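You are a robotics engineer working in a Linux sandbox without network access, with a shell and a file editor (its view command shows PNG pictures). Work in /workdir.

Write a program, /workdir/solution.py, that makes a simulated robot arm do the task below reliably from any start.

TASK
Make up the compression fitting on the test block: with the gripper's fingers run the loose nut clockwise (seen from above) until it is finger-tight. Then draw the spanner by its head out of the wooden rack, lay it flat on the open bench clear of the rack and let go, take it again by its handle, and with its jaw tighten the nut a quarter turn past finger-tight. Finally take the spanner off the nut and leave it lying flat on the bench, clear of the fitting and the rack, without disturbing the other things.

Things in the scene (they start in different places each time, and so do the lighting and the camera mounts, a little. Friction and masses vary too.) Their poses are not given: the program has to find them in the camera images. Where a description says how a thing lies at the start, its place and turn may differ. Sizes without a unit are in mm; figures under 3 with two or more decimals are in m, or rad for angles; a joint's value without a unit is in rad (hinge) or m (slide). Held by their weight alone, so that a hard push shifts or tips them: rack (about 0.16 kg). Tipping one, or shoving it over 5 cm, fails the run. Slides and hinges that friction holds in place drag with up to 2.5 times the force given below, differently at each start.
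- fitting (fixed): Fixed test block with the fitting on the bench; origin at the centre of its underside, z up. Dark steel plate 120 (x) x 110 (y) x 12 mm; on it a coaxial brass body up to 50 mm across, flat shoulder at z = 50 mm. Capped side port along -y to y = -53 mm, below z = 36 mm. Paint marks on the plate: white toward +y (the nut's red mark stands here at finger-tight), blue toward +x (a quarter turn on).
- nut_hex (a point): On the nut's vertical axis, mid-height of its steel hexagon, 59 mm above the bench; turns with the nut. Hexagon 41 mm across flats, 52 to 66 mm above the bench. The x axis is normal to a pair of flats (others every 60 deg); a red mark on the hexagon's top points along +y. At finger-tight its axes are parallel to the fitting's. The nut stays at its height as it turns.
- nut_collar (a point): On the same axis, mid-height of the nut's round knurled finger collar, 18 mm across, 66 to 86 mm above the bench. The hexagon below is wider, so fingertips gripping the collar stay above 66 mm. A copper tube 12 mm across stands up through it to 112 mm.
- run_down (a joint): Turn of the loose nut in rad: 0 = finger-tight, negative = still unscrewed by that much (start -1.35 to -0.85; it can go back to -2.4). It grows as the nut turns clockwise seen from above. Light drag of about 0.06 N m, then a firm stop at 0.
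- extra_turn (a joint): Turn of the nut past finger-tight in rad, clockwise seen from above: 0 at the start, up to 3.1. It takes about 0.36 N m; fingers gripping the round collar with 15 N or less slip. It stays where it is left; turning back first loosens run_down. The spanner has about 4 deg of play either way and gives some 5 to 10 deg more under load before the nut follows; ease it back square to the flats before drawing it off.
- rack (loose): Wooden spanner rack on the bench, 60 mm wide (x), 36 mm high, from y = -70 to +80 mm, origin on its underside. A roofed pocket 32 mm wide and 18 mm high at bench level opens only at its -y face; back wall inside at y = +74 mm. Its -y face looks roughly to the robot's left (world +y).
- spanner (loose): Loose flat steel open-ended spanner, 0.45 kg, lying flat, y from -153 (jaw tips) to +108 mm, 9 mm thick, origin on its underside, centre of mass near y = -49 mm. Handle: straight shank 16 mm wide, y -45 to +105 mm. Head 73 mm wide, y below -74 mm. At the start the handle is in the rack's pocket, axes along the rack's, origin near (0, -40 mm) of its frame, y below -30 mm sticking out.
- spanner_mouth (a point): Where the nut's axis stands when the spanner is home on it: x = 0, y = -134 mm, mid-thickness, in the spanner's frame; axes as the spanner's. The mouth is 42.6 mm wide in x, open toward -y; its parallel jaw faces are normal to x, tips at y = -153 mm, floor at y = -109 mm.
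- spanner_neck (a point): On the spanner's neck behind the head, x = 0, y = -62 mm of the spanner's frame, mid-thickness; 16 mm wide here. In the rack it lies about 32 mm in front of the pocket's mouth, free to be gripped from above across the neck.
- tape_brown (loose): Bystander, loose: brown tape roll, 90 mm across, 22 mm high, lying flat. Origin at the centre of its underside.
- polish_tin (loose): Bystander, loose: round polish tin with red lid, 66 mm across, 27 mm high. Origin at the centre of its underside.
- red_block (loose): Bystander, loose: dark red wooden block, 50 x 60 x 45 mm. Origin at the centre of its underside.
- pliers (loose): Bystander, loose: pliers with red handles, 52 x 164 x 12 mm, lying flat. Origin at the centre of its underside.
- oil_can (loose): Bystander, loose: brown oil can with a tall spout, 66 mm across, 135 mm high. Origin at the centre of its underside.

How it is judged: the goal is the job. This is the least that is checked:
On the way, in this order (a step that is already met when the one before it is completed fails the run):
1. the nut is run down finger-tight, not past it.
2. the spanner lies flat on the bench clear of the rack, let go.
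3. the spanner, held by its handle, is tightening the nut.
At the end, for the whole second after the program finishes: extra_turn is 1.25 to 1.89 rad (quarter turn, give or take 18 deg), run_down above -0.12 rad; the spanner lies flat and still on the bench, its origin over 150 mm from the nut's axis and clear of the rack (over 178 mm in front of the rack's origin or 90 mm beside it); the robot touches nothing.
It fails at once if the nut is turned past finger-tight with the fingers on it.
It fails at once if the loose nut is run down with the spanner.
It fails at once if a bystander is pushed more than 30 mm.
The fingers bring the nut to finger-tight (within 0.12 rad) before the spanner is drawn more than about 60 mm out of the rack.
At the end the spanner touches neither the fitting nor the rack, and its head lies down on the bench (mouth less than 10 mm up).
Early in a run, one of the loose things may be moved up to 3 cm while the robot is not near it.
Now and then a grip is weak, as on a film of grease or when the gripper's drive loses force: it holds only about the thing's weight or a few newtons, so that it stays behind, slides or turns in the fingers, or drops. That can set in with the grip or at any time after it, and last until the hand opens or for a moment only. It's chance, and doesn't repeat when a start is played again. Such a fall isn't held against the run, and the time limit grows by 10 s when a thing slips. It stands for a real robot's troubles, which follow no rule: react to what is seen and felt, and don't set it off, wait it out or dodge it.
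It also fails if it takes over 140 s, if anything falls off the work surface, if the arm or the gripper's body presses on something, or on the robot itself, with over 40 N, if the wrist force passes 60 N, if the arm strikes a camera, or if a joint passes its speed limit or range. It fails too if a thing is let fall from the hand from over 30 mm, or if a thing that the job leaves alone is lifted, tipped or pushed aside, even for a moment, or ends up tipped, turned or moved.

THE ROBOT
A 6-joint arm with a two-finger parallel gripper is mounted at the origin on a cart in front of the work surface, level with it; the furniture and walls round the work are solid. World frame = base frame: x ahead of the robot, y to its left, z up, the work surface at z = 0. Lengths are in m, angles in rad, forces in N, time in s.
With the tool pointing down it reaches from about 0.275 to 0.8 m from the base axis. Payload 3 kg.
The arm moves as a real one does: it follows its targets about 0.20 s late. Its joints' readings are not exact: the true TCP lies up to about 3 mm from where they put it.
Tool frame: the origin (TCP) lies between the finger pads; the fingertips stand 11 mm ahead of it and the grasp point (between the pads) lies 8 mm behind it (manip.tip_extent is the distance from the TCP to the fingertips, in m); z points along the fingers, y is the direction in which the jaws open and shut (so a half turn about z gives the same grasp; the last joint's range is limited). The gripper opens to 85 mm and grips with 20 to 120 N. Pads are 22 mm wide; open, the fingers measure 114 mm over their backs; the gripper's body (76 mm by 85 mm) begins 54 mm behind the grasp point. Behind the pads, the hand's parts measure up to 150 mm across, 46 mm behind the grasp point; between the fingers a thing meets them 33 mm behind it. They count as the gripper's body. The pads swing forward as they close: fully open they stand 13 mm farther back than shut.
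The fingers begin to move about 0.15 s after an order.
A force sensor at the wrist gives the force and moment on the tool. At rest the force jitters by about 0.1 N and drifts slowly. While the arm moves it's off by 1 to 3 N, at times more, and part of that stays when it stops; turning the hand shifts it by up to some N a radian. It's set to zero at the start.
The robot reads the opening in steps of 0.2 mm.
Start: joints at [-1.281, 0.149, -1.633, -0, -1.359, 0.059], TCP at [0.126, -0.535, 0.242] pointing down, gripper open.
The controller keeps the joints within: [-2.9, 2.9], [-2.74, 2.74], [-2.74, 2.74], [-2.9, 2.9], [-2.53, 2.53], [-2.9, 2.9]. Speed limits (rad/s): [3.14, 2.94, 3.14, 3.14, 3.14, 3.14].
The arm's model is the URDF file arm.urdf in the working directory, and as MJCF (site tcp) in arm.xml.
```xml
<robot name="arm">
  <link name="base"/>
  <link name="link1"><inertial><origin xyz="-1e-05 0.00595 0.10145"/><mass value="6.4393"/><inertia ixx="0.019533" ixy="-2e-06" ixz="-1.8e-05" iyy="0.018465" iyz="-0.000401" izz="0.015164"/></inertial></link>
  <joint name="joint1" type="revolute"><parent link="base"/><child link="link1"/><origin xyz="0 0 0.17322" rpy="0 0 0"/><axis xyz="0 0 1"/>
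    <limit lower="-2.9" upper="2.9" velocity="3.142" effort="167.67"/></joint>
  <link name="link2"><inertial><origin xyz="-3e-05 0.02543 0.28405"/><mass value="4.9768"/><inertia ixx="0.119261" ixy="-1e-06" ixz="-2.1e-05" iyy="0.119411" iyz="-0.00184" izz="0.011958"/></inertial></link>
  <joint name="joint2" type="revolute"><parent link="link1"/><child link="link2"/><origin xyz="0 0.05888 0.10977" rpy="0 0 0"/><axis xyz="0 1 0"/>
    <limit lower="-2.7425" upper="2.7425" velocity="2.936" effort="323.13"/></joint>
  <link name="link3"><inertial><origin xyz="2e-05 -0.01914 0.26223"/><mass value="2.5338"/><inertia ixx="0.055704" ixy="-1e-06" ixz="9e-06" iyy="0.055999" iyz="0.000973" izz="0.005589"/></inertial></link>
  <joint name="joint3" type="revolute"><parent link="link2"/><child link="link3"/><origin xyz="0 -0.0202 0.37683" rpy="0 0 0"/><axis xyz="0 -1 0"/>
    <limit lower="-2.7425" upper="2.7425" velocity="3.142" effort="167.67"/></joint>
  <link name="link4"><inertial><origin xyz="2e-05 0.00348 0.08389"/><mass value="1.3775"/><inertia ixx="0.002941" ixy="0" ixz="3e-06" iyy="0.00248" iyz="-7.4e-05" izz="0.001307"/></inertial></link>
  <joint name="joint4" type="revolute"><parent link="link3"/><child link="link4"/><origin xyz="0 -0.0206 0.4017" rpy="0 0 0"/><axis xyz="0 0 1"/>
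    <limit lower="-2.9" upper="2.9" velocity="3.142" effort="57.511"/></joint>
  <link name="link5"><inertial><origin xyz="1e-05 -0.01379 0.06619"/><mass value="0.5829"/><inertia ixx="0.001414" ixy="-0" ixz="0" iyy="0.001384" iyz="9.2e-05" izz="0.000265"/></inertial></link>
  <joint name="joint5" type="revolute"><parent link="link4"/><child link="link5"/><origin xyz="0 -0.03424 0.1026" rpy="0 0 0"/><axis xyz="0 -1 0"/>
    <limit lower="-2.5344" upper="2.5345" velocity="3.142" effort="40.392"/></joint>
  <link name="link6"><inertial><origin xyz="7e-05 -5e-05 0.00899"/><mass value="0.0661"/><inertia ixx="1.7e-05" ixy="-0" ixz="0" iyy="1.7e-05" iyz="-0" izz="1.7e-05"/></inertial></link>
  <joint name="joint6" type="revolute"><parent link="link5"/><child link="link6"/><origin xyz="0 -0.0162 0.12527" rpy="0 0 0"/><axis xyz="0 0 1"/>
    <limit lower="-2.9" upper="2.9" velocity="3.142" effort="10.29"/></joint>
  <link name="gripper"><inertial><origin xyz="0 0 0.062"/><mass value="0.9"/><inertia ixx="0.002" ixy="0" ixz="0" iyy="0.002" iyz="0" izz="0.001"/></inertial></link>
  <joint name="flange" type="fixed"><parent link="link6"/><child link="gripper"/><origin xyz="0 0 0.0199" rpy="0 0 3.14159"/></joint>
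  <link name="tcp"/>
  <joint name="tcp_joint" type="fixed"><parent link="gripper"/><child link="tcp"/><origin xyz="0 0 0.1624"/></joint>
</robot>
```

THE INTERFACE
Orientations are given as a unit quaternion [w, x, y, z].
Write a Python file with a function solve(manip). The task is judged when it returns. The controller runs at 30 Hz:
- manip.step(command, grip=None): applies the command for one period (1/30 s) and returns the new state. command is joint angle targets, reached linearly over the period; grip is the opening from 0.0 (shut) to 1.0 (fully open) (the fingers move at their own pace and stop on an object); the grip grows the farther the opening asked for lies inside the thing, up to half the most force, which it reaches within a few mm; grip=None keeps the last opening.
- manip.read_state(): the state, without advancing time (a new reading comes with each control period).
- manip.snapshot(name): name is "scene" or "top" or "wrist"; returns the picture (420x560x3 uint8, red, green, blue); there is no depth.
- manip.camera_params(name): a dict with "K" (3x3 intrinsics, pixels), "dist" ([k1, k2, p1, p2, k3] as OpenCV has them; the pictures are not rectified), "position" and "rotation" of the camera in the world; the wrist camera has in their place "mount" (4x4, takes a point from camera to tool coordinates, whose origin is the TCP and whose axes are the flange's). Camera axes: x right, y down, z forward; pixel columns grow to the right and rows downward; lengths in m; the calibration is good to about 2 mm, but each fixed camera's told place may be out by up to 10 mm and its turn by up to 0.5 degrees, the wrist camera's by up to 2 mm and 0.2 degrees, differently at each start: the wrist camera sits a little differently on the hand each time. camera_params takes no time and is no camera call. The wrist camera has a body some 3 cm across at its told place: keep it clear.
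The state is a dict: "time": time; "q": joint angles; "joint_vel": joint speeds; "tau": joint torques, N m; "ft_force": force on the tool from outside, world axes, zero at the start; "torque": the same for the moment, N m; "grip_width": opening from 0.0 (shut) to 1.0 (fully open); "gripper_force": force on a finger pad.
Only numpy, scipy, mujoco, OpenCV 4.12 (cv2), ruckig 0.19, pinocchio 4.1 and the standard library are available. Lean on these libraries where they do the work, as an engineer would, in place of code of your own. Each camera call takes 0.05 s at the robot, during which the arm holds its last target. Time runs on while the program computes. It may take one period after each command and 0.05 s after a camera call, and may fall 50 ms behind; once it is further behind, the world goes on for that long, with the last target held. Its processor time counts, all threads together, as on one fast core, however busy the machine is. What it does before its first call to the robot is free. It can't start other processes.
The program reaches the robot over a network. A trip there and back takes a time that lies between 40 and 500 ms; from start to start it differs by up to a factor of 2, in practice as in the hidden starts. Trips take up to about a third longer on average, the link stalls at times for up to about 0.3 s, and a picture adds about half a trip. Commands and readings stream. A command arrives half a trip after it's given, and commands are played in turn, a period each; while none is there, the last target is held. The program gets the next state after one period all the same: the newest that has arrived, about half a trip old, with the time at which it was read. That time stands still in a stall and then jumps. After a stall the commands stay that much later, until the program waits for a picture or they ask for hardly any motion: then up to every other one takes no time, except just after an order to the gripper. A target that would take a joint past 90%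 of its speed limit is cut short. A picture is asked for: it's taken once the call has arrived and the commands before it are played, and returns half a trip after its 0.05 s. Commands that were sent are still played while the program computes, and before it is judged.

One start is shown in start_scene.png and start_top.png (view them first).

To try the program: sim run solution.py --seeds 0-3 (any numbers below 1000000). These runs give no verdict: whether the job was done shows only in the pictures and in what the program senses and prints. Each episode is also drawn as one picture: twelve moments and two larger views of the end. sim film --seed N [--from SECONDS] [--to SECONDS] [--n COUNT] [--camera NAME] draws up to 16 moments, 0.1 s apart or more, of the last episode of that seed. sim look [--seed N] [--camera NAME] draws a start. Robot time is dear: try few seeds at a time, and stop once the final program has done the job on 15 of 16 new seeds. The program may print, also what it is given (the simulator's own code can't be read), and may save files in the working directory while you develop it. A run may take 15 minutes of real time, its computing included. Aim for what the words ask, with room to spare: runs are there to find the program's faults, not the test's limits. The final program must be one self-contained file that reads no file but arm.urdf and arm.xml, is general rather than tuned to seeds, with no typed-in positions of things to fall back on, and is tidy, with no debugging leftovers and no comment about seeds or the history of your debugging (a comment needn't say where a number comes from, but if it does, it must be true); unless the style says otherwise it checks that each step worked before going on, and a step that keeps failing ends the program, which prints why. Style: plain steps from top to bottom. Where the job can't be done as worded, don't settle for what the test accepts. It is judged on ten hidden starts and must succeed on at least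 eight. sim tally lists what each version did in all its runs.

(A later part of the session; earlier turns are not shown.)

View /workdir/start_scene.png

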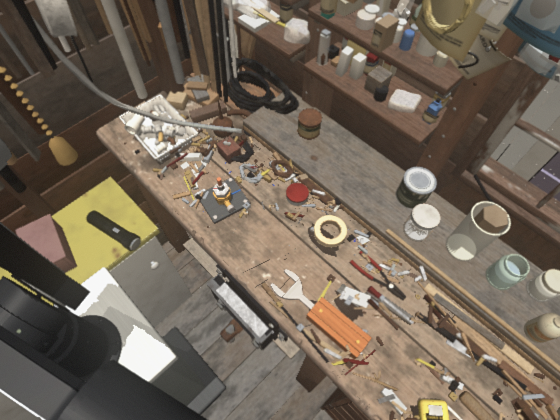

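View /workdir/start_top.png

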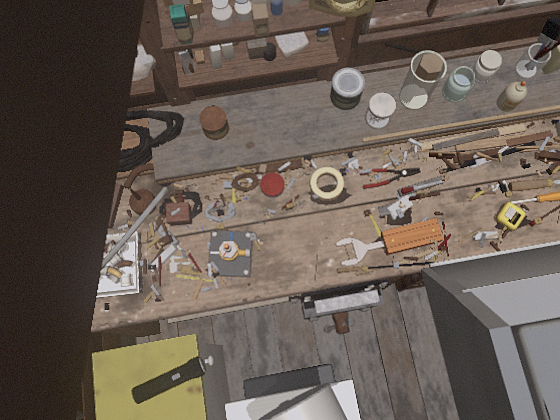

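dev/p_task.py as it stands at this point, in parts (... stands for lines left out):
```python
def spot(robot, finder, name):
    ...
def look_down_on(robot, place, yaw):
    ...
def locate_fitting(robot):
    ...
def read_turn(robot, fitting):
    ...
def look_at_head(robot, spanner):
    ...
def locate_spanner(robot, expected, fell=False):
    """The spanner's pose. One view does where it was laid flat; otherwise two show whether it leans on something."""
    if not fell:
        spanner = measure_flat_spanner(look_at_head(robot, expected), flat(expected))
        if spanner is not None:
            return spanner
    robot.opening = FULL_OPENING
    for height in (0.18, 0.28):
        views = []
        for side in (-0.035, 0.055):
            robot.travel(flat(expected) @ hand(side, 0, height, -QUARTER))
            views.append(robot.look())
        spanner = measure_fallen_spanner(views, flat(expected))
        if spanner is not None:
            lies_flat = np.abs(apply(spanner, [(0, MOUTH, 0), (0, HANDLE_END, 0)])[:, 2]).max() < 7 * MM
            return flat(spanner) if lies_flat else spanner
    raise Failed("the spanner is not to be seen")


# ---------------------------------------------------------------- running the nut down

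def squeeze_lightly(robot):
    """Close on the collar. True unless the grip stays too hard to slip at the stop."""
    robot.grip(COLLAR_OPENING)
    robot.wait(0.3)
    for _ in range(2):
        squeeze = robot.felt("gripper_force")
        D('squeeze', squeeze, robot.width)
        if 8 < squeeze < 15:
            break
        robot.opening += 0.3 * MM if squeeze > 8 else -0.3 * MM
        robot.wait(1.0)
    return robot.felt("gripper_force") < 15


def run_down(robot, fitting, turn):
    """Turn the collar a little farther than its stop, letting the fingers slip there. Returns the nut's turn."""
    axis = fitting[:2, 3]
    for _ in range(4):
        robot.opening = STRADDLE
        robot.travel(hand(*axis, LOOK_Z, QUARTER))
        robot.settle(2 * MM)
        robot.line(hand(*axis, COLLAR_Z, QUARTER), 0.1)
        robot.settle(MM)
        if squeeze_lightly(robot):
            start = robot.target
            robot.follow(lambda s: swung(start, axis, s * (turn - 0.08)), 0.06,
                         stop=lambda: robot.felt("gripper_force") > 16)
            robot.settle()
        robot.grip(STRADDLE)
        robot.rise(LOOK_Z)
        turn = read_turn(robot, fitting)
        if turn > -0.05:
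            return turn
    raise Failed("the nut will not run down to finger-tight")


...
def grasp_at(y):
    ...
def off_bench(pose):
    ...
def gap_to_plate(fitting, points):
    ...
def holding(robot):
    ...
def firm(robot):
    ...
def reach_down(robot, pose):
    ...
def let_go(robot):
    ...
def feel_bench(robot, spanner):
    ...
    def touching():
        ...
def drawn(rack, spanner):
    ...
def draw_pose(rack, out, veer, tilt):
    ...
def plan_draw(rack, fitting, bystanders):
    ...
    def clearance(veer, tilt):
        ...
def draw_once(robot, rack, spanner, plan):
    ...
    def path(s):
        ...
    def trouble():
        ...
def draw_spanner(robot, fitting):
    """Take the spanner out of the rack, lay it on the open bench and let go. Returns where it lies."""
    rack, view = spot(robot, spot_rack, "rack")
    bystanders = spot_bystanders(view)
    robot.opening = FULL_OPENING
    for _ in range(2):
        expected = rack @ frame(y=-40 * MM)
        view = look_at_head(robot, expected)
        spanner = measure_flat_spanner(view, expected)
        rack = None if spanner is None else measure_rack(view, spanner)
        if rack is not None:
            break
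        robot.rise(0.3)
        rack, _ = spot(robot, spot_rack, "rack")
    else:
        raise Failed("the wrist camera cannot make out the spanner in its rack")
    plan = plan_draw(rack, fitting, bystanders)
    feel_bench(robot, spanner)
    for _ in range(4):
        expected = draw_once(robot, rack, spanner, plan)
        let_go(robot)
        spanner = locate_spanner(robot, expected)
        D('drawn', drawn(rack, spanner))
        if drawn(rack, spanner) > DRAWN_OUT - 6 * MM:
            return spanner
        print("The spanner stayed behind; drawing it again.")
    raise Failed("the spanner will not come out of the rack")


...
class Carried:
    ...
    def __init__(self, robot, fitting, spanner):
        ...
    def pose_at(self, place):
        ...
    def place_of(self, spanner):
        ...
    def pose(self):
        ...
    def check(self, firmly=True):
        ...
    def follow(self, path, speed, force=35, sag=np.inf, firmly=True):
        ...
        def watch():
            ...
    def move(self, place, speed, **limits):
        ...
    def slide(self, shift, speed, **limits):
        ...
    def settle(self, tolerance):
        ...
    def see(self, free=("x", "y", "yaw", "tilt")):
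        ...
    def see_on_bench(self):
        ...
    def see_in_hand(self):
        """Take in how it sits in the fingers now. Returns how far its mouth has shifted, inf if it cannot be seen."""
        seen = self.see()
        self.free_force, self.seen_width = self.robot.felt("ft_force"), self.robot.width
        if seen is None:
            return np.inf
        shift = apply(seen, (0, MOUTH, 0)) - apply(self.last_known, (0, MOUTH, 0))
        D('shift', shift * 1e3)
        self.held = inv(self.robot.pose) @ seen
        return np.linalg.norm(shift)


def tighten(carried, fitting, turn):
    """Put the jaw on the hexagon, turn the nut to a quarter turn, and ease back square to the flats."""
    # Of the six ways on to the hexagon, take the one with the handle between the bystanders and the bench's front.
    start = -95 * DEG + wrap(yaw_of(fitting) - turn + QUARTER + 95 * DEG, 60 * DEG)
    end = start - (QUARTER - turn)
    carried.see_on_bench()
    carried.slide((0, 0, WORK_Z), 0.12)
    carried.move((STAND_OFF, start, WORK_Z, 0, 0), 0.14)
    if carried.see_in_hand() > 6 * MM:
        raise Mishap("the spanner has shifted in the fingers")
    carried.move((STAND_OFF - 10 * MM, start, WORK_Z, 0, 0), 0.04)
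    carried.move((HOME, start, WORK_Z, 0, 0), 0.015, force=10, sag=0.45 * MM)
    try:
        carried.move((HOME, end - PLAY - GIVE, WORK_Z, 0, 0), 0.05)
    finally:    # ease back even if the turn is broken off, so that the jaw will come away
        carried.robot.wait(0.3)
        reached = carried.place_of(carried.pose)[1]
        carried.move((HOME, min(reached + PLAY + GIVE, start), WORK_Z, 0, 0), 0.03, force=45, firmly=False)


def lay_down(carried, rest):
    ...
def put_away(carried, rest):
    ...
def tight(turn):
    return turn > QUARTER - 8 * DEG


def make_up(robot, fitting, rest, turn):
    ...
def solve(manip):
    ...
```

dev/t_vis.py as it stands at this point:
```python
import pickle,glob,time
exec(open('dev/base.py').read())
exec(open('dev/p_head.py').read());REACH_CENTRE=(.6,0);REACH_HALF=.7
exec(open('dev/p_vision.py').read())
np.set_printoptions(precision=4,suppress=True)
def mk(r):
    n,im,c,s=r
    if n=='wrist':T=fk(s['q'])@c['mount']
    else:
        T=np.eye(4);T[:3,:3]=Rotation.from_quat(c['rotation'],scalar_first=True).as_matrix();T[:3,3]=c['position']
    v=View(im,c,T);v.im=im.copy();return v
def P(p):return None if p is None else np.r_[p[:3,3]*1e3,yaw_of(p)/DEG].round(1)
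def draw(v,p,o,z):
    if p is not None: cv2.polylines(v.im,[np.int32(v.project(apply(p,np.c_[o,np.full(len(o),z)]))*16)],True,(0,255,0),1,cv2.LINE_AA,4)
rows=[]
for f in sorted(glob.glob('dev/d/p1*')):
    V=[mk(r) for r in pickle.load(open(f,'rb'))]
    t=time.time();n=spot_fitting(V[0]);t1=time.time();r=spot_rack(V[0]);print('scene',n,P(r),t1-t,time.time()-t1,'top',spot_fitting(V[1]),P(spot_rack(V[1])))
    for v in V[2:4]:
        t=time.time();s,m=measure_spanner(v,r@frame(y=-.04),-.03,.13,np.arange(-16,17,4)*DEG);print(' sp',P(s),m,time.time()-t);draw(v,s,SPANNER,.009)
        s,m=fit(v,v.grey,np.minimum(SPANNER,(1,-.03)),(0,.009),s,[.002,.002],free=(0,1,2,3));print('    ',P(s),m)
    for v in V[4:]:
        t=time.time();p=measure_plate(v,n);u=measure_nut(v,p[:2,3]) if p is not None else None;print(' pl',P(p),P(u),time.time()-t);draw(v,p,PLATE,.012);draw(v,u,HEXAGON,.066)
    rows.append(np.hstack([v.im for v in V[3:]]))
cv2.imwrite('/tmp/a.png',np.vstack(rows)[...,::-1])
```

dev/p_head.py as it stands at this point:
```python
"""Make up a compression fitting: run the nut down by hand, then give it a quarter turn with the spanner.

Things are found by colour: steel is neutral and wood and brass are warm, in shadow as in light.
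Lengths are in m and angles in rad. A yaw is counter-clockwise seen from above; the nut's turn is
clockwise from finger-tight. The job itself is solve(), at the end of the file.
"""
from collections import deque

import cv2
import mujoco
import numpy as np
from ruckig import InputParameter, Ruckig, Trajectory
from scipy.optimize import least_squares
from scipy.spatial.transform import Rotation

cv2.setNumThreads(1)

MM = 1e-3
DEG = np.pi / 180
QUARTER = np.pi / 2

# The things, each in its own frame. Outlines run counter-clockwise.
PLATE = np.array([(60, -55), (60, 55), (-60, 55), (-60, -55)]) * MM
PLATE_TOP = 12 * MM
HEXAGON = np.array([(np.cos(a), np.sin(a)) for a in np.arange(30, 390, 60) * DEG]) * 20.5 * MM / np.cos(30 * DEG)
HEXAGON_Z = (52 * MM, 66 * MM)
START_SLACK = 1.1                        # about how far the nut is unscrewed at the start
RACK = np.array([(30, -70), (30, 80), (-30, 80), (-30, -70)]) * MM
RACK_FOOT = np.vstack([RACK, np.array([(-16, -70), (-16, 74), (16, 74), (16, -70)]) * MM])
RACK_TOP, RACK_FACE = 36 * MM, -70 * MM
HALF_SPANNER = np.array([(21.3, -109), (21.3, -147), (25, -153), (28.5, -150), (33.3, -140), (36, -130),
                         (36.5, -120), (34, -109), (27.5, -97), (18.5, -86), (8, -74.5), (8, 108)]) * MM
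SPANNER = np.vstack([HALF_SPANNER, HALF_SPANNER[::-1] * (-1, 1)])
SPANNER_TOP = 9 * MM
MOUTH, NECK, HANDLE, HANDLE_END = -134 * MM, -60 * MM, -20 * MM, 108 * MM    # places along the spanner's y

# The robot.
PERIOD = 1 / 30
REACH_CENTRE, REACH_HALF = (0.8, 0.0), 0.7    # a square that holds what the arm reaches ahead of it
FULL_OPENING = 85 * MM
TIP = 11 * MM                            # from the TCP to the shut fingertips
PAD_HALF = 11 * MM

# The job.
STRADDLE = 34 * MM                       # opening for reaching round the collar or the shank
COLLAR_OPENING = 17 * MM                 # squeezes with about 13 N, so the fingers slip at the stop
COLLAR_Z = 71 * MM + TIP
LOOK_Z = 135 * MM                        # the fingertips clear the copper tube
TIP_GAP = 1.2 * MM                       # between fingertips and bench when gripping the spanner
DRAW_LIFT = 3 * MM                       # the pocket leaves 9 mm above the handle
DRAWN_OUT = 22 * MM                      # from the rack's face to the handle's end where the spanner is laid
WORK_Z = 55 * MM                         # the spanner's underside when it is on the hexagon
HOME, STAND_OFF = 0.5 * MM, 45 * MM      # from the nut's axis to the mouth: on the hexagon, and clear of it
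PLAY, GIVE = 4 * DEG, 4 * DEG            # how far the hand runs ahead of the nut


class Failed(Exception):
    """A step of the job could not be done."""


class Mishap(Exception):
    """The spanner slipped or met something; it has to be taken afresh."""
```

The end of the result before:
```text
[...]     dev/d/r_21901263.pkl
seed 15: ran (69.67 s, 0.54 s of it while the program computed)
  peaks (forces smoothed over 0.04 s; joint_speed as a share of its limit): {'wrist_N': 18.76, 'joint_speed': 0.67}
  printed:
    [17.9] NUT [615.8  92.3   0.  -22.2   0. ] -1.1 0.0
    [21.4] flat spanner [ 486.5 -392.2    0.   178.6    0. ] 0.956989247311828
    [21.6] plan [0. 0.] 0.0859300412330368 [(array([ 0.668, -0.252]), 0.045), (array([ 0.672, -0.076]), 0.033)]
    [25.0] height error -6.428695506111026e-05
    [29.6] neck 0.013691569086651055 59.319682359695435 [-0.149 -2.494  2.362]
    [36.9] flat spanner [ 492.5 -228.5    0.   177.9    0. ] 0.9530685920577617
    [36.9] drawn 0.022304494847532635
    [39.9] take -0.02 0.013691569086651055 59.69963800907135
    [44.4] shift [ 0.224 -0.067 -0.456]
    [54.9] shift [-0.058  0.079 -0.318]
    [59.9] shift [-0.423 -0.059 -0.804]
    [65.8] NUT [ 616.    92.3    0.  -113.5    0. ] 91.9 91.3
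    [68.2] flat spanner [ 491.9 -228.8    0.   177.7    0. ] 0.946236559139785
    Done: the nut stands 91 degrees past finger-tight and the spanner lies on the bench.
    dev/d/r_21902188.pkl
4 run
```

```bash
cd /workdir; python - <<'E'
s=open('dev/p_task.py').read()
a=s.index('def squeeze_lightly');b=s.index('def run_down')
s=s[:a]+'''def squeeze_lightly(robot):
    """Close on the collar. True unless the grip stays too hard to slip at the stop."""
    robot.grip(COLLAR_OPENING)
    robot.wait(0.3)
    for _ in range(2):
        if robot.felt("gripper_force") > SLIP_FORCE:
            robot.opening += 0.3 * MM
            robot.wait(1.2)
    return robot.felt("gripper_force") <= SLIP_FORCE


'''+s[b:]
s=s.replace('robot.felt("gripper_force") > 16','robot.felt("gripper_force") > SLIP_FORCE')
s=s.replace('''            return turn
    raise Failed("the nut will not run''','''            return turn
        print(f"The nut is still {-turn / DEG:.0f} degrees short of finger-tight; turning it again.")
    raise Failed("the nut will not run''')
a=s.index('    rack, view = spot(robot, spot_rack');b=s.index('    else:\n        raise Failed("the wrist camera cannot make out the spanner in')
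s=s[:a]+'''    robot.opening = FULL_OPENING
    for _ in range(2):
        rack, view = spot(robot, spot_rack, "rack")
        bystanders = spot_bystanders(view)
        expected = rack @ frame(y=-40 * MM)
        view = look_at_head(robot, expected)
        spanner = measure_flat_spanner(view, expected)
        rack = None if spanner is None else measure_rack(view, spanner)
        if rack is not None:
            break
        robot.travel(hand(*fitting[:2, 3], LOOK_Z, QUARTER))    # out of the fixed cameras' way
        robot.settle(5 * MM)
'''+s[b:]
s=s.replace('''        shift = apply(seen, (0, MOUTH, 0)) - apply(self.last_known, (0, MOUTH, 0))
        D('shift', shift * 1e3)
        self.held = inv(self.robot.pose) @ seen
        return np.linalg.norm(shift)''','''        self.held = inv(self.robot.pose) @ seen
        return np.linalg.norm(apply(seen, (0, MOUTH, 0)) - apply(self.last_known, (0, MOUTH, 0)))''')
s=s.replace('''    # Of the six ways on to the hexagon, take the one with the handle between the bystanders and the bench's front.''','''    # Of the six ways on to the hexagon, take the one with the handle along the open bench, to the robot's right.''')
open('dev/p_task.py','w').write(s)
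s=open('dev/p_head.py').read()
s=s.replace('''COLLAR_OPENING = 17 * MM                 # squeezes with about 13 N, so the fingers slip at the stop
''','''SLIP_FORCE = 15.0                        # up to this squeeze the fingers slip on the collar at the nut's stop
COLLAR_OPENING = 17 * MM                 # squeezes with about 13 N
''')
open('dev/p_head.py','w').write(s)
E
cat > dev/final.sh <<'E'
cd /workdir; cat dev/p_head.py dev/p_vision.py dev/p_robot.py dev/p_task.py | grep -v "^ *D(" > solution.py
E
sh dev/final.sh; python -m py_compile solution.py; awk 'length>120{print FILENAME": "FNR}' solution.py; wc -l solution.py; sed -n '1,140p' solution.py; sed -n '/^def spot(/,$p' solution.py > /tmp/t.txt
```

```bash
sleep 2; cat /tmp/t.txt
```

```text
966 solution.py
"""Make up a compression fitting: run the nut down by hand, then give it a quarter turn with the spanner.

Things are found by colour: steel is neutral and wood and brass are warm, in shadow as in light.
Lengths are in m and angles in rad. A yaw is counter-clockwise seen from above; the nut's turn is
clockwise from finger-tight. The job itself is solve(), at the end of the file.
"""
from collections import deque

import cv2
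import mujoco
import numpy as np
from ruckig import InputParameter, Ruckig, Trajectory
from scipy.optimize import least_squares
from scipy.spatial.transform import Rotation

cv2.setNumThreads(1)

MM = 1e-3
DEG = np.pi / 180
QUARTER = np.pi / 2

# The things, each in its own frame. Outlines run counter-clockwise.
PLATE = np.array([(60, -55), (60, 55), (-60, 55), (-60, -55)]) * MM
PLATE_TOP = 12 * MM
HEXAGON = np.array([(np.cos(a), np.sin(a)) for a in np.arange(30, 390, 60) * DEG]) * 20.5 * MM / np.cos(30 * DEG)
HEXAGON_Z = (52 * MM, 66 * MM)
START_SLACK = 1.1                        # about how far the nut is unscrewed at the start
RACK = np.array([(30, -70), (30, 80), (-30, 80), (-30, -70)]) * MM
RACK_FOOT = np.vstack([RACK, np.array([(-16, -70), (-16, 74), (16, 74), (16, -70)]) * MM])
RACK_TOP, RACK_FACE = 36 * MM, -70 * MM
HALF_SPANNER = np.array([(21.3, -109), (21.3, -147), (25, -153), (28.5, -150), (33.3, -140), (36, -130),
                         (36.5, -120), (34, -109), (27.5, -97), (18.5, -86), (8, -74.5), (8, 108)]) * MM
SPANNER = np.vstack([HALF_SPANNER, HALF_SPANNER[::-1] * (-1, 1)])
SPANNER_TOP = 9 * MM
MOUTH, NECK, HANDLE, HANDLE_END = -134 * MM, -60 * MM, -20 * MM, 108 * MM    # places along the spanner's y

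# The robot.
PERIOD = 1 / 30
REACH_CENTRE, REACH_HALF = (0.8, 0.0), 0.7    # a square that holds what the arm reaches ahead of it
FULL_OPENING = 85 * MM
TIP = 11 * MM                            # from the TCP to the shut fingertips
PAD_HALF = 11 * MM

# The job.
STRADDLE = 34 * MM                       # opening for reaching round the collar or the shank
SLIP_FORCE = 15.0                        # up to this squeeze the fingers slip on the collar at the nut's stop
COLLAR_OPENING = 17 * MM                 # squeezes with about 13 N
COLLAR_Z = 71 * MM + TIP
LOOK_Z = 135 * MM                        # the fingertips clear the copper tube
TIP_GAP = 1.2 * MM                       # between fingertips and bench when gripping the spanner
DRAW_LIFT = 3 * MM                       # the pocket leaves 9 mm above the handle
DRAWN_OUT = 22 * MM                      # from the rack's face to the handle's end where the spanner is laid
WORK_Z = 55 * MM                         # the spanner's underside when it is on the hexagon
HOME, STAND_OFF = 0.5 * MM, 45 * MM      # from the nut's axis to the mouth: on the hexagon, and clear of it
PLAY, GIVE = 4 * DEG, 4 * DEG            # how far the hand runs ahead of the nut


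class Failed(Exception):
    """A step of the job could not be done."""


class Mishap(Exception):
    """The spanner slipped or met something; it has to be taken afresh."""


# ---------------------------------------------------------------- geometry

def frame(x=0.0, y=0.0, z=0.0, yaw=0.0, tilt=0.0):
    """A pose; the tilt is about its own x axis."""
    pose = np.eye(4)
    pose[:3, :3] = Rotation.from_euler("xz", [tilt, yaw]).as_matrix()
    pose[:3, 3] = x, y, z
    return pose


def apply(pose, points):
    return np.asarray(points) @ pose[:3, :3].T + pose[:3, 3]


def inv(pose):
    return np.linalg.inv(pose)


def yaw_of(pose):
    return np.arctan2(pose[1, 0], pose[0, 0])


def tilt_of(pose):
    return np.arcsin(pose[2, 1])


def flat(pose):
    """The pose brought down level on to the bench."""
    return frame(*pose[:2, 3], yaw=yaw_of(pose))


def wrap(angle, period=2 * np.pi):
    return (angle + period / 2) % period - period / 2


def raised(pose, height):
    return frame(z=height) @ pose


def swung(pose, centre, angle):
    """The pose turned about the vertical axis through centre."""
    return frame(*centre[:2], yaw=angle) @ frame(*-centre[:2]) @ pose


# ---------------------------------------------------------------- vision

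class View:
    """A picture with the camera's pose in the world."""

    def __init__(self, image, params, pose):
        self.K, self.dist, self.pose = params["K"], params["dist"], pose
        red, green, blue = cv2.split(image.astype(np.float32) + 4)
        warm = (red - blue) / (red + blue)
        self.channels = {
            "warm": warm,
            "red": (red - green) / (red + green),
            "bright": (red + green + blue) / (3 * 255),
            "grey": np.clip((0.16 - warm) / 0.14, 0, 1),      # steel against the bench
            "steel": np.clip((0.45 - warm) / 0.4, 0, 1),      # steel against brass
            "orange": np.clip((warm - 0.2) / 0.12, 0, 1),     # the rack, or brass, against the bench
        }

    def project(self, points):
        local = apply(inv(self.pose), points)
        x, y = local[..., 0] / local[..., 2], local[..., 1] / local[..., 2]
        k1, k2, p1, p2, k3 = self.dist
        r2 = x * x + y * y
        radial = 1 + r2 * (k1 + r2 * (k2 + r2 * k3))
        u = x * radial + 2 * p1 * x * y + p2 * (r2 + 2 * x * x)
        v = y * radial + 2 * p2 * x * y + p1 * (r2 + 2 * y * y)
        return np.stack([u, v], -1) * np.diag(self.K)[:2] + self.K[:2, 2]

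    def sample(self, channel, points, outside=np.nan):
        """The channel's values at a two-dimensional array of world points."""
        pixels = self.project(points).astype(np.float32)
```

```text
def spot(robot, finder, name):
    """What the finder makes of a fixed camera's picture, and that picture."""
    for camera in ("scene", "top", "scene"):
        view = robot.look(camera)
        found = finder(view)
        if found is not None:
            return found, view
    raise Failed(f"the {name} is not to be seen")


def look_down_on(robot, place, yaw):
    """A picture with the wrist camera nearly straight above the place."""
    robot.travel(hand(*place, LOOK_Z, yaw) @ frame(-62 * MM, -robot.mount[1, 3]))
    return robot.look()


def locate_fitting(robot):
    """The fitting's pose and the nut's turn. Two opposite views also show how far off the wrist camera's mount is."""
    near, _ = spot(robot, spot_fitting, "fitting")
    plates, nuts = [], []
    for yaw in (-QUARTER, QUARTER):
        for shift in (0, 0.3, -0.3):
            found = measure_fitting(look_down_on(robot, near, yaw + shift), near)
            if found:
                break
        else:
            raise Failed("the wrist camera cannot make out the fitting")
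        plates.append(found[0])
        nuts.append(found[1])
        near = found[1][:2, 3]
    axis = np.mean(nuts, 0)[:2, 3]
    if np.linalg.norm(axis - near) > 5 * MM or abs(wrap(yaw_of(plates[0]) - yaw_of(plates[1]))) > 4 * DEG:
        raise Failed("the two views of the fitting disagree")
    robot.mount = frame(*robot.target[:2, :2].T @ (axis - near)) @ robot.mount
    fitting = frame(*axis, yaw=yaw_of(np.mean(plates, 0)))
    return fitting, wrap(yaw_of(fitting) - yaw_of(np.mean(nuts, 0)))


def read_turn(robot, fitting):
    """The nut's turn: by its flats where they bear out its mark, by the mark alone where they are hidden."""
    axis = fitting[:2, 3]
    for shift in (0, 0.5, -1.0):
        view = look_down_on(robot, axis, yaw_of(robot.target) + shift)
        yaw, nut = measure_mark(view, axis), measure_nut(view, axis)
        if yaw is not None:
            if nut is not None and abs(wrap(yaw_of(nut) - yaw)) < 8 * DEG:
                yaw = yaw_of(nut)
            return wrap(yaw_of(fitting) - yaw)
    raise Failed("the nut's mark is not to be seen")


def look_at_head(robot, spanner):
    robot.travel(flat(spanner) @ hand(0, -35 * MM, LOOK_Z, -QUARTER))
    return robot.look()


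def locate_spanner(robot, expected, fell=False):
    """The spanner's pose. One view does where it was laid flat; otherwise two show whether it leans on something."""
    if not fell:
        spanner = measure_flat_spanner(look_at_head(robot, expected), flat(expected))
        if spanner is not None:
            return spanner
    robot.opening = FULL_OPENING
    for height in (0.18, 0.28):
        views = []
        for side in (-0.035, 0.055):
            robot.travel(flat(expected) @ hand(side, 0, height, -QUARTER))
            views.append(robot.look())
        spanner = measure_fallen_spanner(views, flat(expected))
        if spanner is not None:
            lies_flat = np.abs(apply(spanner, [(0, MOUTH, 0), (0, HANDLE_END, 0)])[:, 2]).max() < 7 * MM
            return flat(spanner) if lies_flat else spanner
    raise Failed("the spanner is not to be seen")


# ---------------------------------------------------------------- running the nut down

def squeeze_lightly(robot):
    """Close on the collar. True unless the grip stays too hard to slip at the stop."""
    robot.grip(COLLAR_OPENING)
    robot.wait(0.3)
    for _ in range(2):
        if robot.felt("gripper_force") > SLIP_FORCE:
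            robot.opening += 0.3 * MM
            robot.wait(1.2)
    return robot.felt("gripper_force") <= SLIP_FORCE


def run_down(robot, fitting, turn):
    """Turn the collar a little farther than its stop, letting the fingers slip there. Returns the nut's turn."""
    axis = fitting[:2, 3]
    for _ in range(4):
        robot.opening = STRADDLE
        robot.travel(hand(*axis, LOOK_Z, QUARTER))
        robot.settle(2 * MM)
        robot.line(hand(*axis, COLLAR_Z, QUARTER), 0.1)
        robot.settle(MM)
        if squeeze_lightly(robot):
            start = robot.target
            robot.follow(lambda s: swung(start, axis, s * (turn - 0.08)), 0.06,
                         stop=lambda: robot.felt("gripper_force") > SLIP_FORCE)
            robot.settle()
        robot.grip(STRADDLE)
        robot.rise(LOOK_Z)
        turn = read_turn(robot, fitting)
        if turn > -0.05:
            return turn
        print(f"The nut is still {-turn / DEG:.0f} degrees short of finger-tight; turning it again.")
    raise Failed("the nut will not run down to finger-tight")


# ---------------------------------------------------------------- handling the spanner

def grasp_at(y):
    """The TCP in the spanner's frame, with the camera toward the head."""
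    return hand(0, y, TIP + TIP_GAP, -QUARTER)


def off_bench(pose):
    """The TCP's pose, raised if need be to keep the fingertips' corners off the bench."""
    lowest = apply(pose, [(PAD_HALF, 0, TIP), (-PAD_HALF, 0, TIP)])[:, 2].min()
    return raised(pose, max(0, TIP_GAP - lowest))


def gap_to_plate(fitting, points):
    """The least level distance from the points to the fitting's plate."""
    return np.linalg.norm((np.abs(apply(inv(fitting), points)[:, :2]) - PLATE.max(0)).clip(0), axis=1).min()


def holding(robot):
    return 11 * MM < robot.width < 21 * MM


def firm(robot):
    return holding(robot) and robot.felt("gripper_force") > 25


def reach_down(robot, pose):
    """Bring the fingers down astride the shank."""
    robot.opening = STRADDLE
    if robot.target[2, 3] > pose[2, 3] + 50 * MM:
        robot.line(raised(pose, max(45 * MM, robot.target[2, 3] - pose[2, 3] - 80 * MM)), 0.25, 1.0)
    robot.line(pose, 0.12, 0.6)
    robot.settle()


def let_go(robot):
    robot.grip(STRADDLE)
    robot.rise(LOOK_Z)


# ---------------------------------------------------------------- drawing it from the rack

def feel_bench(robot, spanner):
    """Touch the bench either side of the neck to learn the error in the arm's height."""
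    tips_down = spanner @ hand(0, NECK, TIP - 1.4 * MM, -QUARTER)    # at STRADDLE the tips stand back a little
    reach_down(robot, raised(tips_down, 3.5 * MM))
    free = robot.felt("ft_force")[2]

    def touching():
        return robot.state["ft_force"][2] - free > 2

    # In short steps, so that late readings cannot make it press hard.
    for depth in np.array([0.8, 2, 3.2, 4.4]) * MM:
        robot.line(raised(tips_down, -depth), 5 * MM, stop=touching)
        robot.wait(1.3, until=touching)
        if touching():
            break
    else:
        raise Failed("the fingers do not find the bench")
    robot.height_error += robot.pose[2, 3] - tips_down[2, 3]
    robot.line(raised(tips_down, 18 * MM), 0.2, 1.5)    # well clear, as the joints stick after pressing
    robot.wait(0.2)


def drawn(rack, spanner):
    """How far the handle's end lies ahead of the rack's face."""
    return RACK_FACE - apply(inv(rack) @ spanner, (0, HANDLE_END, 0))[1]


def draw_pose(rack, out, veer, tilt):
    """The spanner drawn that far out, just off the bench, veering and tilting as much as the pocket allows."""
    inside = max(-out, 0)
    begun = np.clip(1.5 + out / 0.09, 0, 1)
    most_veer, most_tilt = np.arctan2((9 * MM, 4 * MM), inside)
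    return (rack @ frame(0, RACK_FACE + inside / 2, DRAW_LIFT, begun * np.clip(veer, -most_veer, most_veer))
            @ frame(0, inside / 2 - max(out, 0), tilt=-begun * min(tilt, most_tilt)) @ frame(0, -HANDLE_END))


def plan_draw(rack, fitting, bystanders):
    """The least veer and upward tilt of the head that keep the spanner well clear of the fitting and the bystanders."""
    rim, _ = trace(SPANNER, 6 * MM)
    port = apply(fitting, [(0, -y * MM, 0) for y in (25, 35, 45)])[:, :2]
    discs = [(fitting[:2, 3], 29 * MM)] + [(centre, 13 * MM) for centre in port]
    discs += [(centre, radius + 10 * MM) for centre, radius in bystanders]    # their places are only rough

    def clearance(veer, tilt):
        poses = [draw_pose(rack, out, veer, tilt) for out in np.linspace(-0.1, DRAWN_OUT, 20)]
        poses.append(flat(poses[-1]))
        points = np.vstack([apply(pose, rim) for pose in poses])
        gaps = [np.linalg.norm(points[:, :2] - centre, axis=1).min() - radius for centre, radius in discs]
        return min(*gaps, gap_to_plate(fitting, points[points[:, 2] < PLATE_TOP + 4 * MM]),
                   np.linalg.norm(poses[-1][:2, 3] - fitting[:2, 3]) - 0.15)

    # A positive veer takes the head toward the robot, away from the things at the back of the bench.
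    options = [(veer, tilt) for veer in np.arange(-6, 29, 2) * DEG for tilt in (0, 5 * DEG)]
    plan = max(options, key=lambda option: min(clearance(*option), 12 * MM) - 10 * MM * np.abs(option).sum())
    if clearance(*plan) <= 0:
        raise Failed("there is no room to draw the spanner")
    return plan


def draw_once(robot, rack, spanner, plan):
    """Draw the spanner by its neck and put it down. Returns where it should be."""
    out = drawn(rack, spanner)
    offset = inv(draw_pose(rack, out, *plan)) @ raised(spanner, DRAW_LIFT)
    offset = np.array([*offset[:3, 3], yaw_of(offset), tilt_of(offset)])

    def path(s):
        pose = draw_pose(rack, out + s * (DRAWN_OUT - out), *plan) @ frame(*offset * (1 - s))
        return raised(pose, 3.5 * MM * (1 - s) ** 4) @ grasp_at(NECK)    # higher at first, to unstick the joints

    reach_down(robot, off_bench(spanner @ grasp_at(NECK)))
    free = robot.felt("ft_force")

    def trouble():
        return not holding(robot) or np.linalg.norm(robot.felt("ft_force") - free) > 30

    robot.grip(15 * MM)    # gently at first: a hard squeeze presses the spanner on to the bench
    robot.line(path(0), 0.03)
    robot.wait(0.5)
    robot.grip(0)
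    if firm(robot):
        robot.follow(path, 0.1, stop=trouble)
    robot.settle(2 * MM)
    down = raised(flat(robot.target @ inv(grasp_at(NECK))), MM) @ grasp_at(NECK)
    if holding(robot) and robot.pose[2, 3] > down[2, 3]:
        robot.line(down, 0.03)
        robot.settle(MM)
    return flat(robot.pose @ inv(grasp_at(NECK)))


def draw_spanner(robot, fitting):
    """Take the spanner out of the rack, lay it on the open bench and let go. Returns where it lies."""
    robot.opening = FULL_OPENING
    for _ in range(2):
        rack, view = spot(robot, spot_rack, "rack")
        bystanders = spot_bystanders(view)
        expected = rack @ frame(y=-40 * MM)
        view = look_at_head(robot, expected)
        spanner = measure_flat_spanner(view, expected)
        rack = None if spanner is None else measure_rack(view, spanner)
        if rack is not None:
            break
        robot.travel(hand(*fitting[:2, 3], LOOK_Z, QUARTER))    # out of the fixed cameras' way
        robot.settle(5 * MM)
    else:
        raise Failed("the wrist camera cannot make out the spanner in its rack")
    plan = plan_draw(rack, fitting, bystanders)
    feel_bench(robot, spanner)
    for _ in range(4):
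        expected = draw_once(robot, rack, spanner, plan)
        let_go(robot)
        spanner = locate_spanner(robot, expected)
        if drawn(rack, spanner) > DRAWN_OUT - 6 * MM:
            return spanner
        print("The spanner stayed behind; drawing it again.")
    raise Failed("the spanner will not come out of the rack")


# ---------------------------------------------------------------- working with it

class Carried:
    """The spanner in the hand. Its places are (radius, bearing, height, skew, tilt) of its mouth about the nut's axis.

    With no skew or tilt it lies level, its handle pointing away from the nut.
    """

    def __init__(self, robot, fitting, spanner):
        """Grip the handle as near the head as the fingers clear the fitting's plate."""
        self.robot, self.axis, self.last_known = robot, fitting[:2, 3], spanner
        spanner = self.pose_at(self.place_of(spanner))
        for self.grip in HANDLE + np.arange(0, 0.09, 0.01):
            fingers = [(x, self.grip + y, 0) for x in (-0.035, 0, 0.035) for y in (-PAD_HALF, PAD_HALF)]
            if gap_to_plate(fitting, apply(spanner, fingers)) > 6 * MM:
                break
        grasp = off_bench(spanner @ grasp_at(self.grip))
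        self.held = inv(grasp) @ spanner
        reach_down(robot, grasp)
        self.free_force = robot.felt("ft_force")
        robot.grip(0)
        self.seen_width = robot.width

    def pose_at(self, place):
        radius, bearing, height, skew, tilt = place
        return frame(*self.axis, height, bearing - QUARTER) @ frame(0, radius, 0, skew, tilt) @ frame(0, -MOUTH)

    def place_of(self, spanner):
        x, y, height = apply(spanner, (0, MOUTH, 0)) - (*self.axis, 0)
        handle = wrap(yaw_of(spanner) + np.pi + 1) - QUARTER - 1    # the cut lies where the handle never points
        skew = wrap(handle - np.arctan2(y, x))
        return np.array([np.hypot(x, y), handle - skew, height, skew, tilt_of(spanner)])

    @property
    def pose(self):
        return self.robot.target @ self.held

    def check(self, firmly=True):
        """Raise a Mishap if the spanner is gone or, where it must be held firmly, the grip is weak."""
        if not holding(self.robot):
            raise Mishap("the spanner is not in the fingers")
        self.last_known = self.robot.pose @ self.held
        if firmly and not firm(self.robot):
            raise Mishap("the grip is weak")

    def follow(self, path, speed, force=35, sag=np.inf, firmly=True):
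        """Move the spanner along a path of poses, watching the grip and the force at the wrist.

        The fingers close a little when it sags in them; sag is how much of that is let pass.
        """
        def watch():
            self.check(firmly)
            if self.seen_width - self.robot.width > sag:
                raise Mishap("the spanner has sagged in the fingers")
            if np.linalg.norm(self.robot.felt("ft_force") - self.free_force) > force:
                raise Mishap("the spanner met something")

        self.robot.follow(lambda s: path(s) @ inv(self.held), speed, stop=watch)

    def move(self, place, speed, **limits):
        start = self.place_of(self.pose)
        self.follow(lambda s: self.pose_at(start + s * (np.array(place) - start)), speed, **limits)

    def slide(self, shift, speed, **limits):
        start = self.pose
        self.follow(lambda s: frame(*s * np.array(shift)) @ start, speed, **limits)

    def settle(self, tolerance):
        self.robot.settle(tolerance, watch=lambda: self.check(firmly=False))

    def see(self, free=("x", "y", "yaw", "tilt")):
        """The spanner's pose by the wrist camera, or None."""
        self.settle(MM)
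        view = self.robot.look()
        self.check(firmly=False)
        return measure_held_spanner(view, self.last_known, self.grip, free)

    def see_on_bench(self):
        """Its height is known while it still lies there, which shows the error in the wrist camera's height."""
        seen = self.see(free=("x", "y", "z", "yaw"))
        if seen is not None and abs(seen[2, 3]) < 4 * MM:
            self.robot.mount = frame(z=seen[2, 3]) @ self.robot.mount
            self.held = inv(self.robot.pose) @ flat(seen)

    def see_in_hand(self):
        """Take in how it sits in the fingers now. Returns how far its mouth has shifted, inf if it cannot be seen."""
        seen = self.see()
        self.free_force, self.seen_width = self.robot.felt("ft_force"), self.robot.width
        if seen is None:
            return np.inf
        self.held = inv(self.robot.pose) @ seen
        return np.linalg.norm(apply(seen, (0, MOUTH, 0)) - apply(self.last_known, (0, MOUTH, 0)))


def tighten(carried, fitting, turn):
    """Put the jaw on the hexagon, turn the nut to a quarter turn, and ease back square to the flats."""
    # Of the six ways on to the hexagon, take the one with the handle along the open bench, to the robot's right.
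    start = -95 * DEG + wrap(yaw_of(fitting) - turn + QUARTER + 95 * DEG, 60 * DEG)
    end = start - (QUARTER - turn)
    carried.see_on_bench()
    carried.slide((0, 0, WORK_Z), 0.12)
    carried.move((STAND_OFF, start, WORK_Z, 0, 0), 0.14)
    if carried.see_in_hand() > 6 * MM:
        raise Mishap("the spanner has shifted in the fingers")
    carried.move((STAND_OFF - 10 * MM, start, WORK_Z, 0, 0), 0.04)
    carried.move((HOME, start, WORK_Z, 0, 0), 0.015, force=10, sag=0.45 * MM)
    try:
        carried.move((HOME, end - PLAY - GIVE, WORK_Z, 0, 0), 0.05)
    finally:    # ease back even if the turn is broken off, so that the jaw will come away
        carried.robot.wait(0.3)
        reached = carried.place_of(carried.pose)[1]
        carried.move((HOME, min(reached + PLAY + GIVE, start), WORK_Z, 0, 0), 0.03, force=45, firmly=False)


def lay_down(carried, rest):
    """Back the jaw off the fitting and set the spanner flat on the bench at its resting place."""
    robot = carried.robot
    radius, _, height, skew, _ = carried.place_of(carried.pose)
    clear = STAND_OFF if height > WORK_Z - 10 * MM else STAND_OFF + 20 * MM    # lower down, the body is wider
    if radius < clear - MM:
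        back = (clear - radius * np.cos(skew)) * flat(carried.pose)[:3, 1]
        carried.slide(back + (0, 0, 2 * MM), 0.04, force=45, firmly=False)
        carried.see_in_hand()
    radius, bearing, height, skew, _ = carried.place_of(carried.pose)
    if abs(height - WORK_Z) > 5 * MM:
        carried.move((radius, bearing, WORK_Z, skew, 0), 0.1, firmly=False)
    carried.move(carried.place_of(raised(rest, WORK_Z)), 0.16, firmly=False)
    seen = carried.see_in_hand() < np.inf
    down = raised(off_bench(rest @ inv(carried.held)), MM) @ carried.held
    if seen:
        carried.move(carried.place_of(raised(down, 8 * MM)), 0.1, firmly=False)
    robot.line(down @ inv(carried.held), 0.015,
               stop=lambda: not holding(robot) or robot.felt("ft_force")[2] - carried.free_force[2] > 15)
    carried.settle(MM)


def put_away(carried, rest):
    """Lay the spanner down, however well it is held. False if it fell from the fingers on the way."""
    for _ in range(3):
        try:
            carried.check(firmly=False)
            lay_down(carried, rest)
            return True
        except Mishap as mishap:
            print(f"The spanner is not laid down: {mishap}.")
            carried.robot.settle(2 * MM)
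            if not holding(carried.robot):
                return False
            carried.robot.line(raised(carried.robot.pose, 3 * MM), 0.05)
            carried.robot.settle(2 * MM)
    raise Failed("the spanner cannot be laid down")


def tight(turn):
    return turn > QUARTER - 8 * DEG


def make_up(robot, fitting, rest, turn):
    """Tighten the nut and leave the spanner at its resting place, taking it afresh after any mishap."""
    rim, _ = trace(SPANNER)
    spanner = rest
    for _ in range(6):
        lies_free = np.allclose(spanner, flat(spanner)) and gap_to_plate(fitting, apply(spanner, rim)) > 0
        carried = Carried(robot, fitting, spanner)
        if not firm(robot):
            print("The grip on the handle is poor; taking it again.")
            let_go(robot)
            spanner = locate_spanner(robot, spanner, fell=not lies_free)
            continue
        if lies_free and not tight(turn):    # a spanner that leans on something is first laid flat
            try:
                tighten(carried, fitting, turn)
            except Mishap as mishap:
                print(f"Breaking off the tightening: {mishap}.")
                robot.settle(2 * MM)
        laid = put_away(carried, rest)
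        let_go(robot)
        turn = read_turn(robot, fitting)
        spanner = locate_spanner(robot, carried.last_known, fell=not laid)
        if tight(turn) and np.abs(apply(spanner, rim) - apply(rest, rim)).max() < 8 * MM:
            return turn
    raise Failed("the spanner keeps slipping" if tight(turn) else "the nut will not come to a quarter turn")


def solve(manip):
    robot = Robot(manip)
    try:
        fitting, turn = locate_fitting(robot)
        turn = run_down(robot, fitting, turn)
        rest = draw_spanner(robot, fitting)
        turn = make_up(robot, fitting, rest, turn)
        if turn > QUARTER + 18 * DEG:
            raise Failed(f"the nut is overtightened, {turn / DEG:.0f} degrees past finger-tight")
        print(f"Done: the nut stands {turn / DEG:.0f} degrees past finger-tight and the spanner lies on the bench.")
    except Failed as error:
        print(f"Stopped: {error}.")
```

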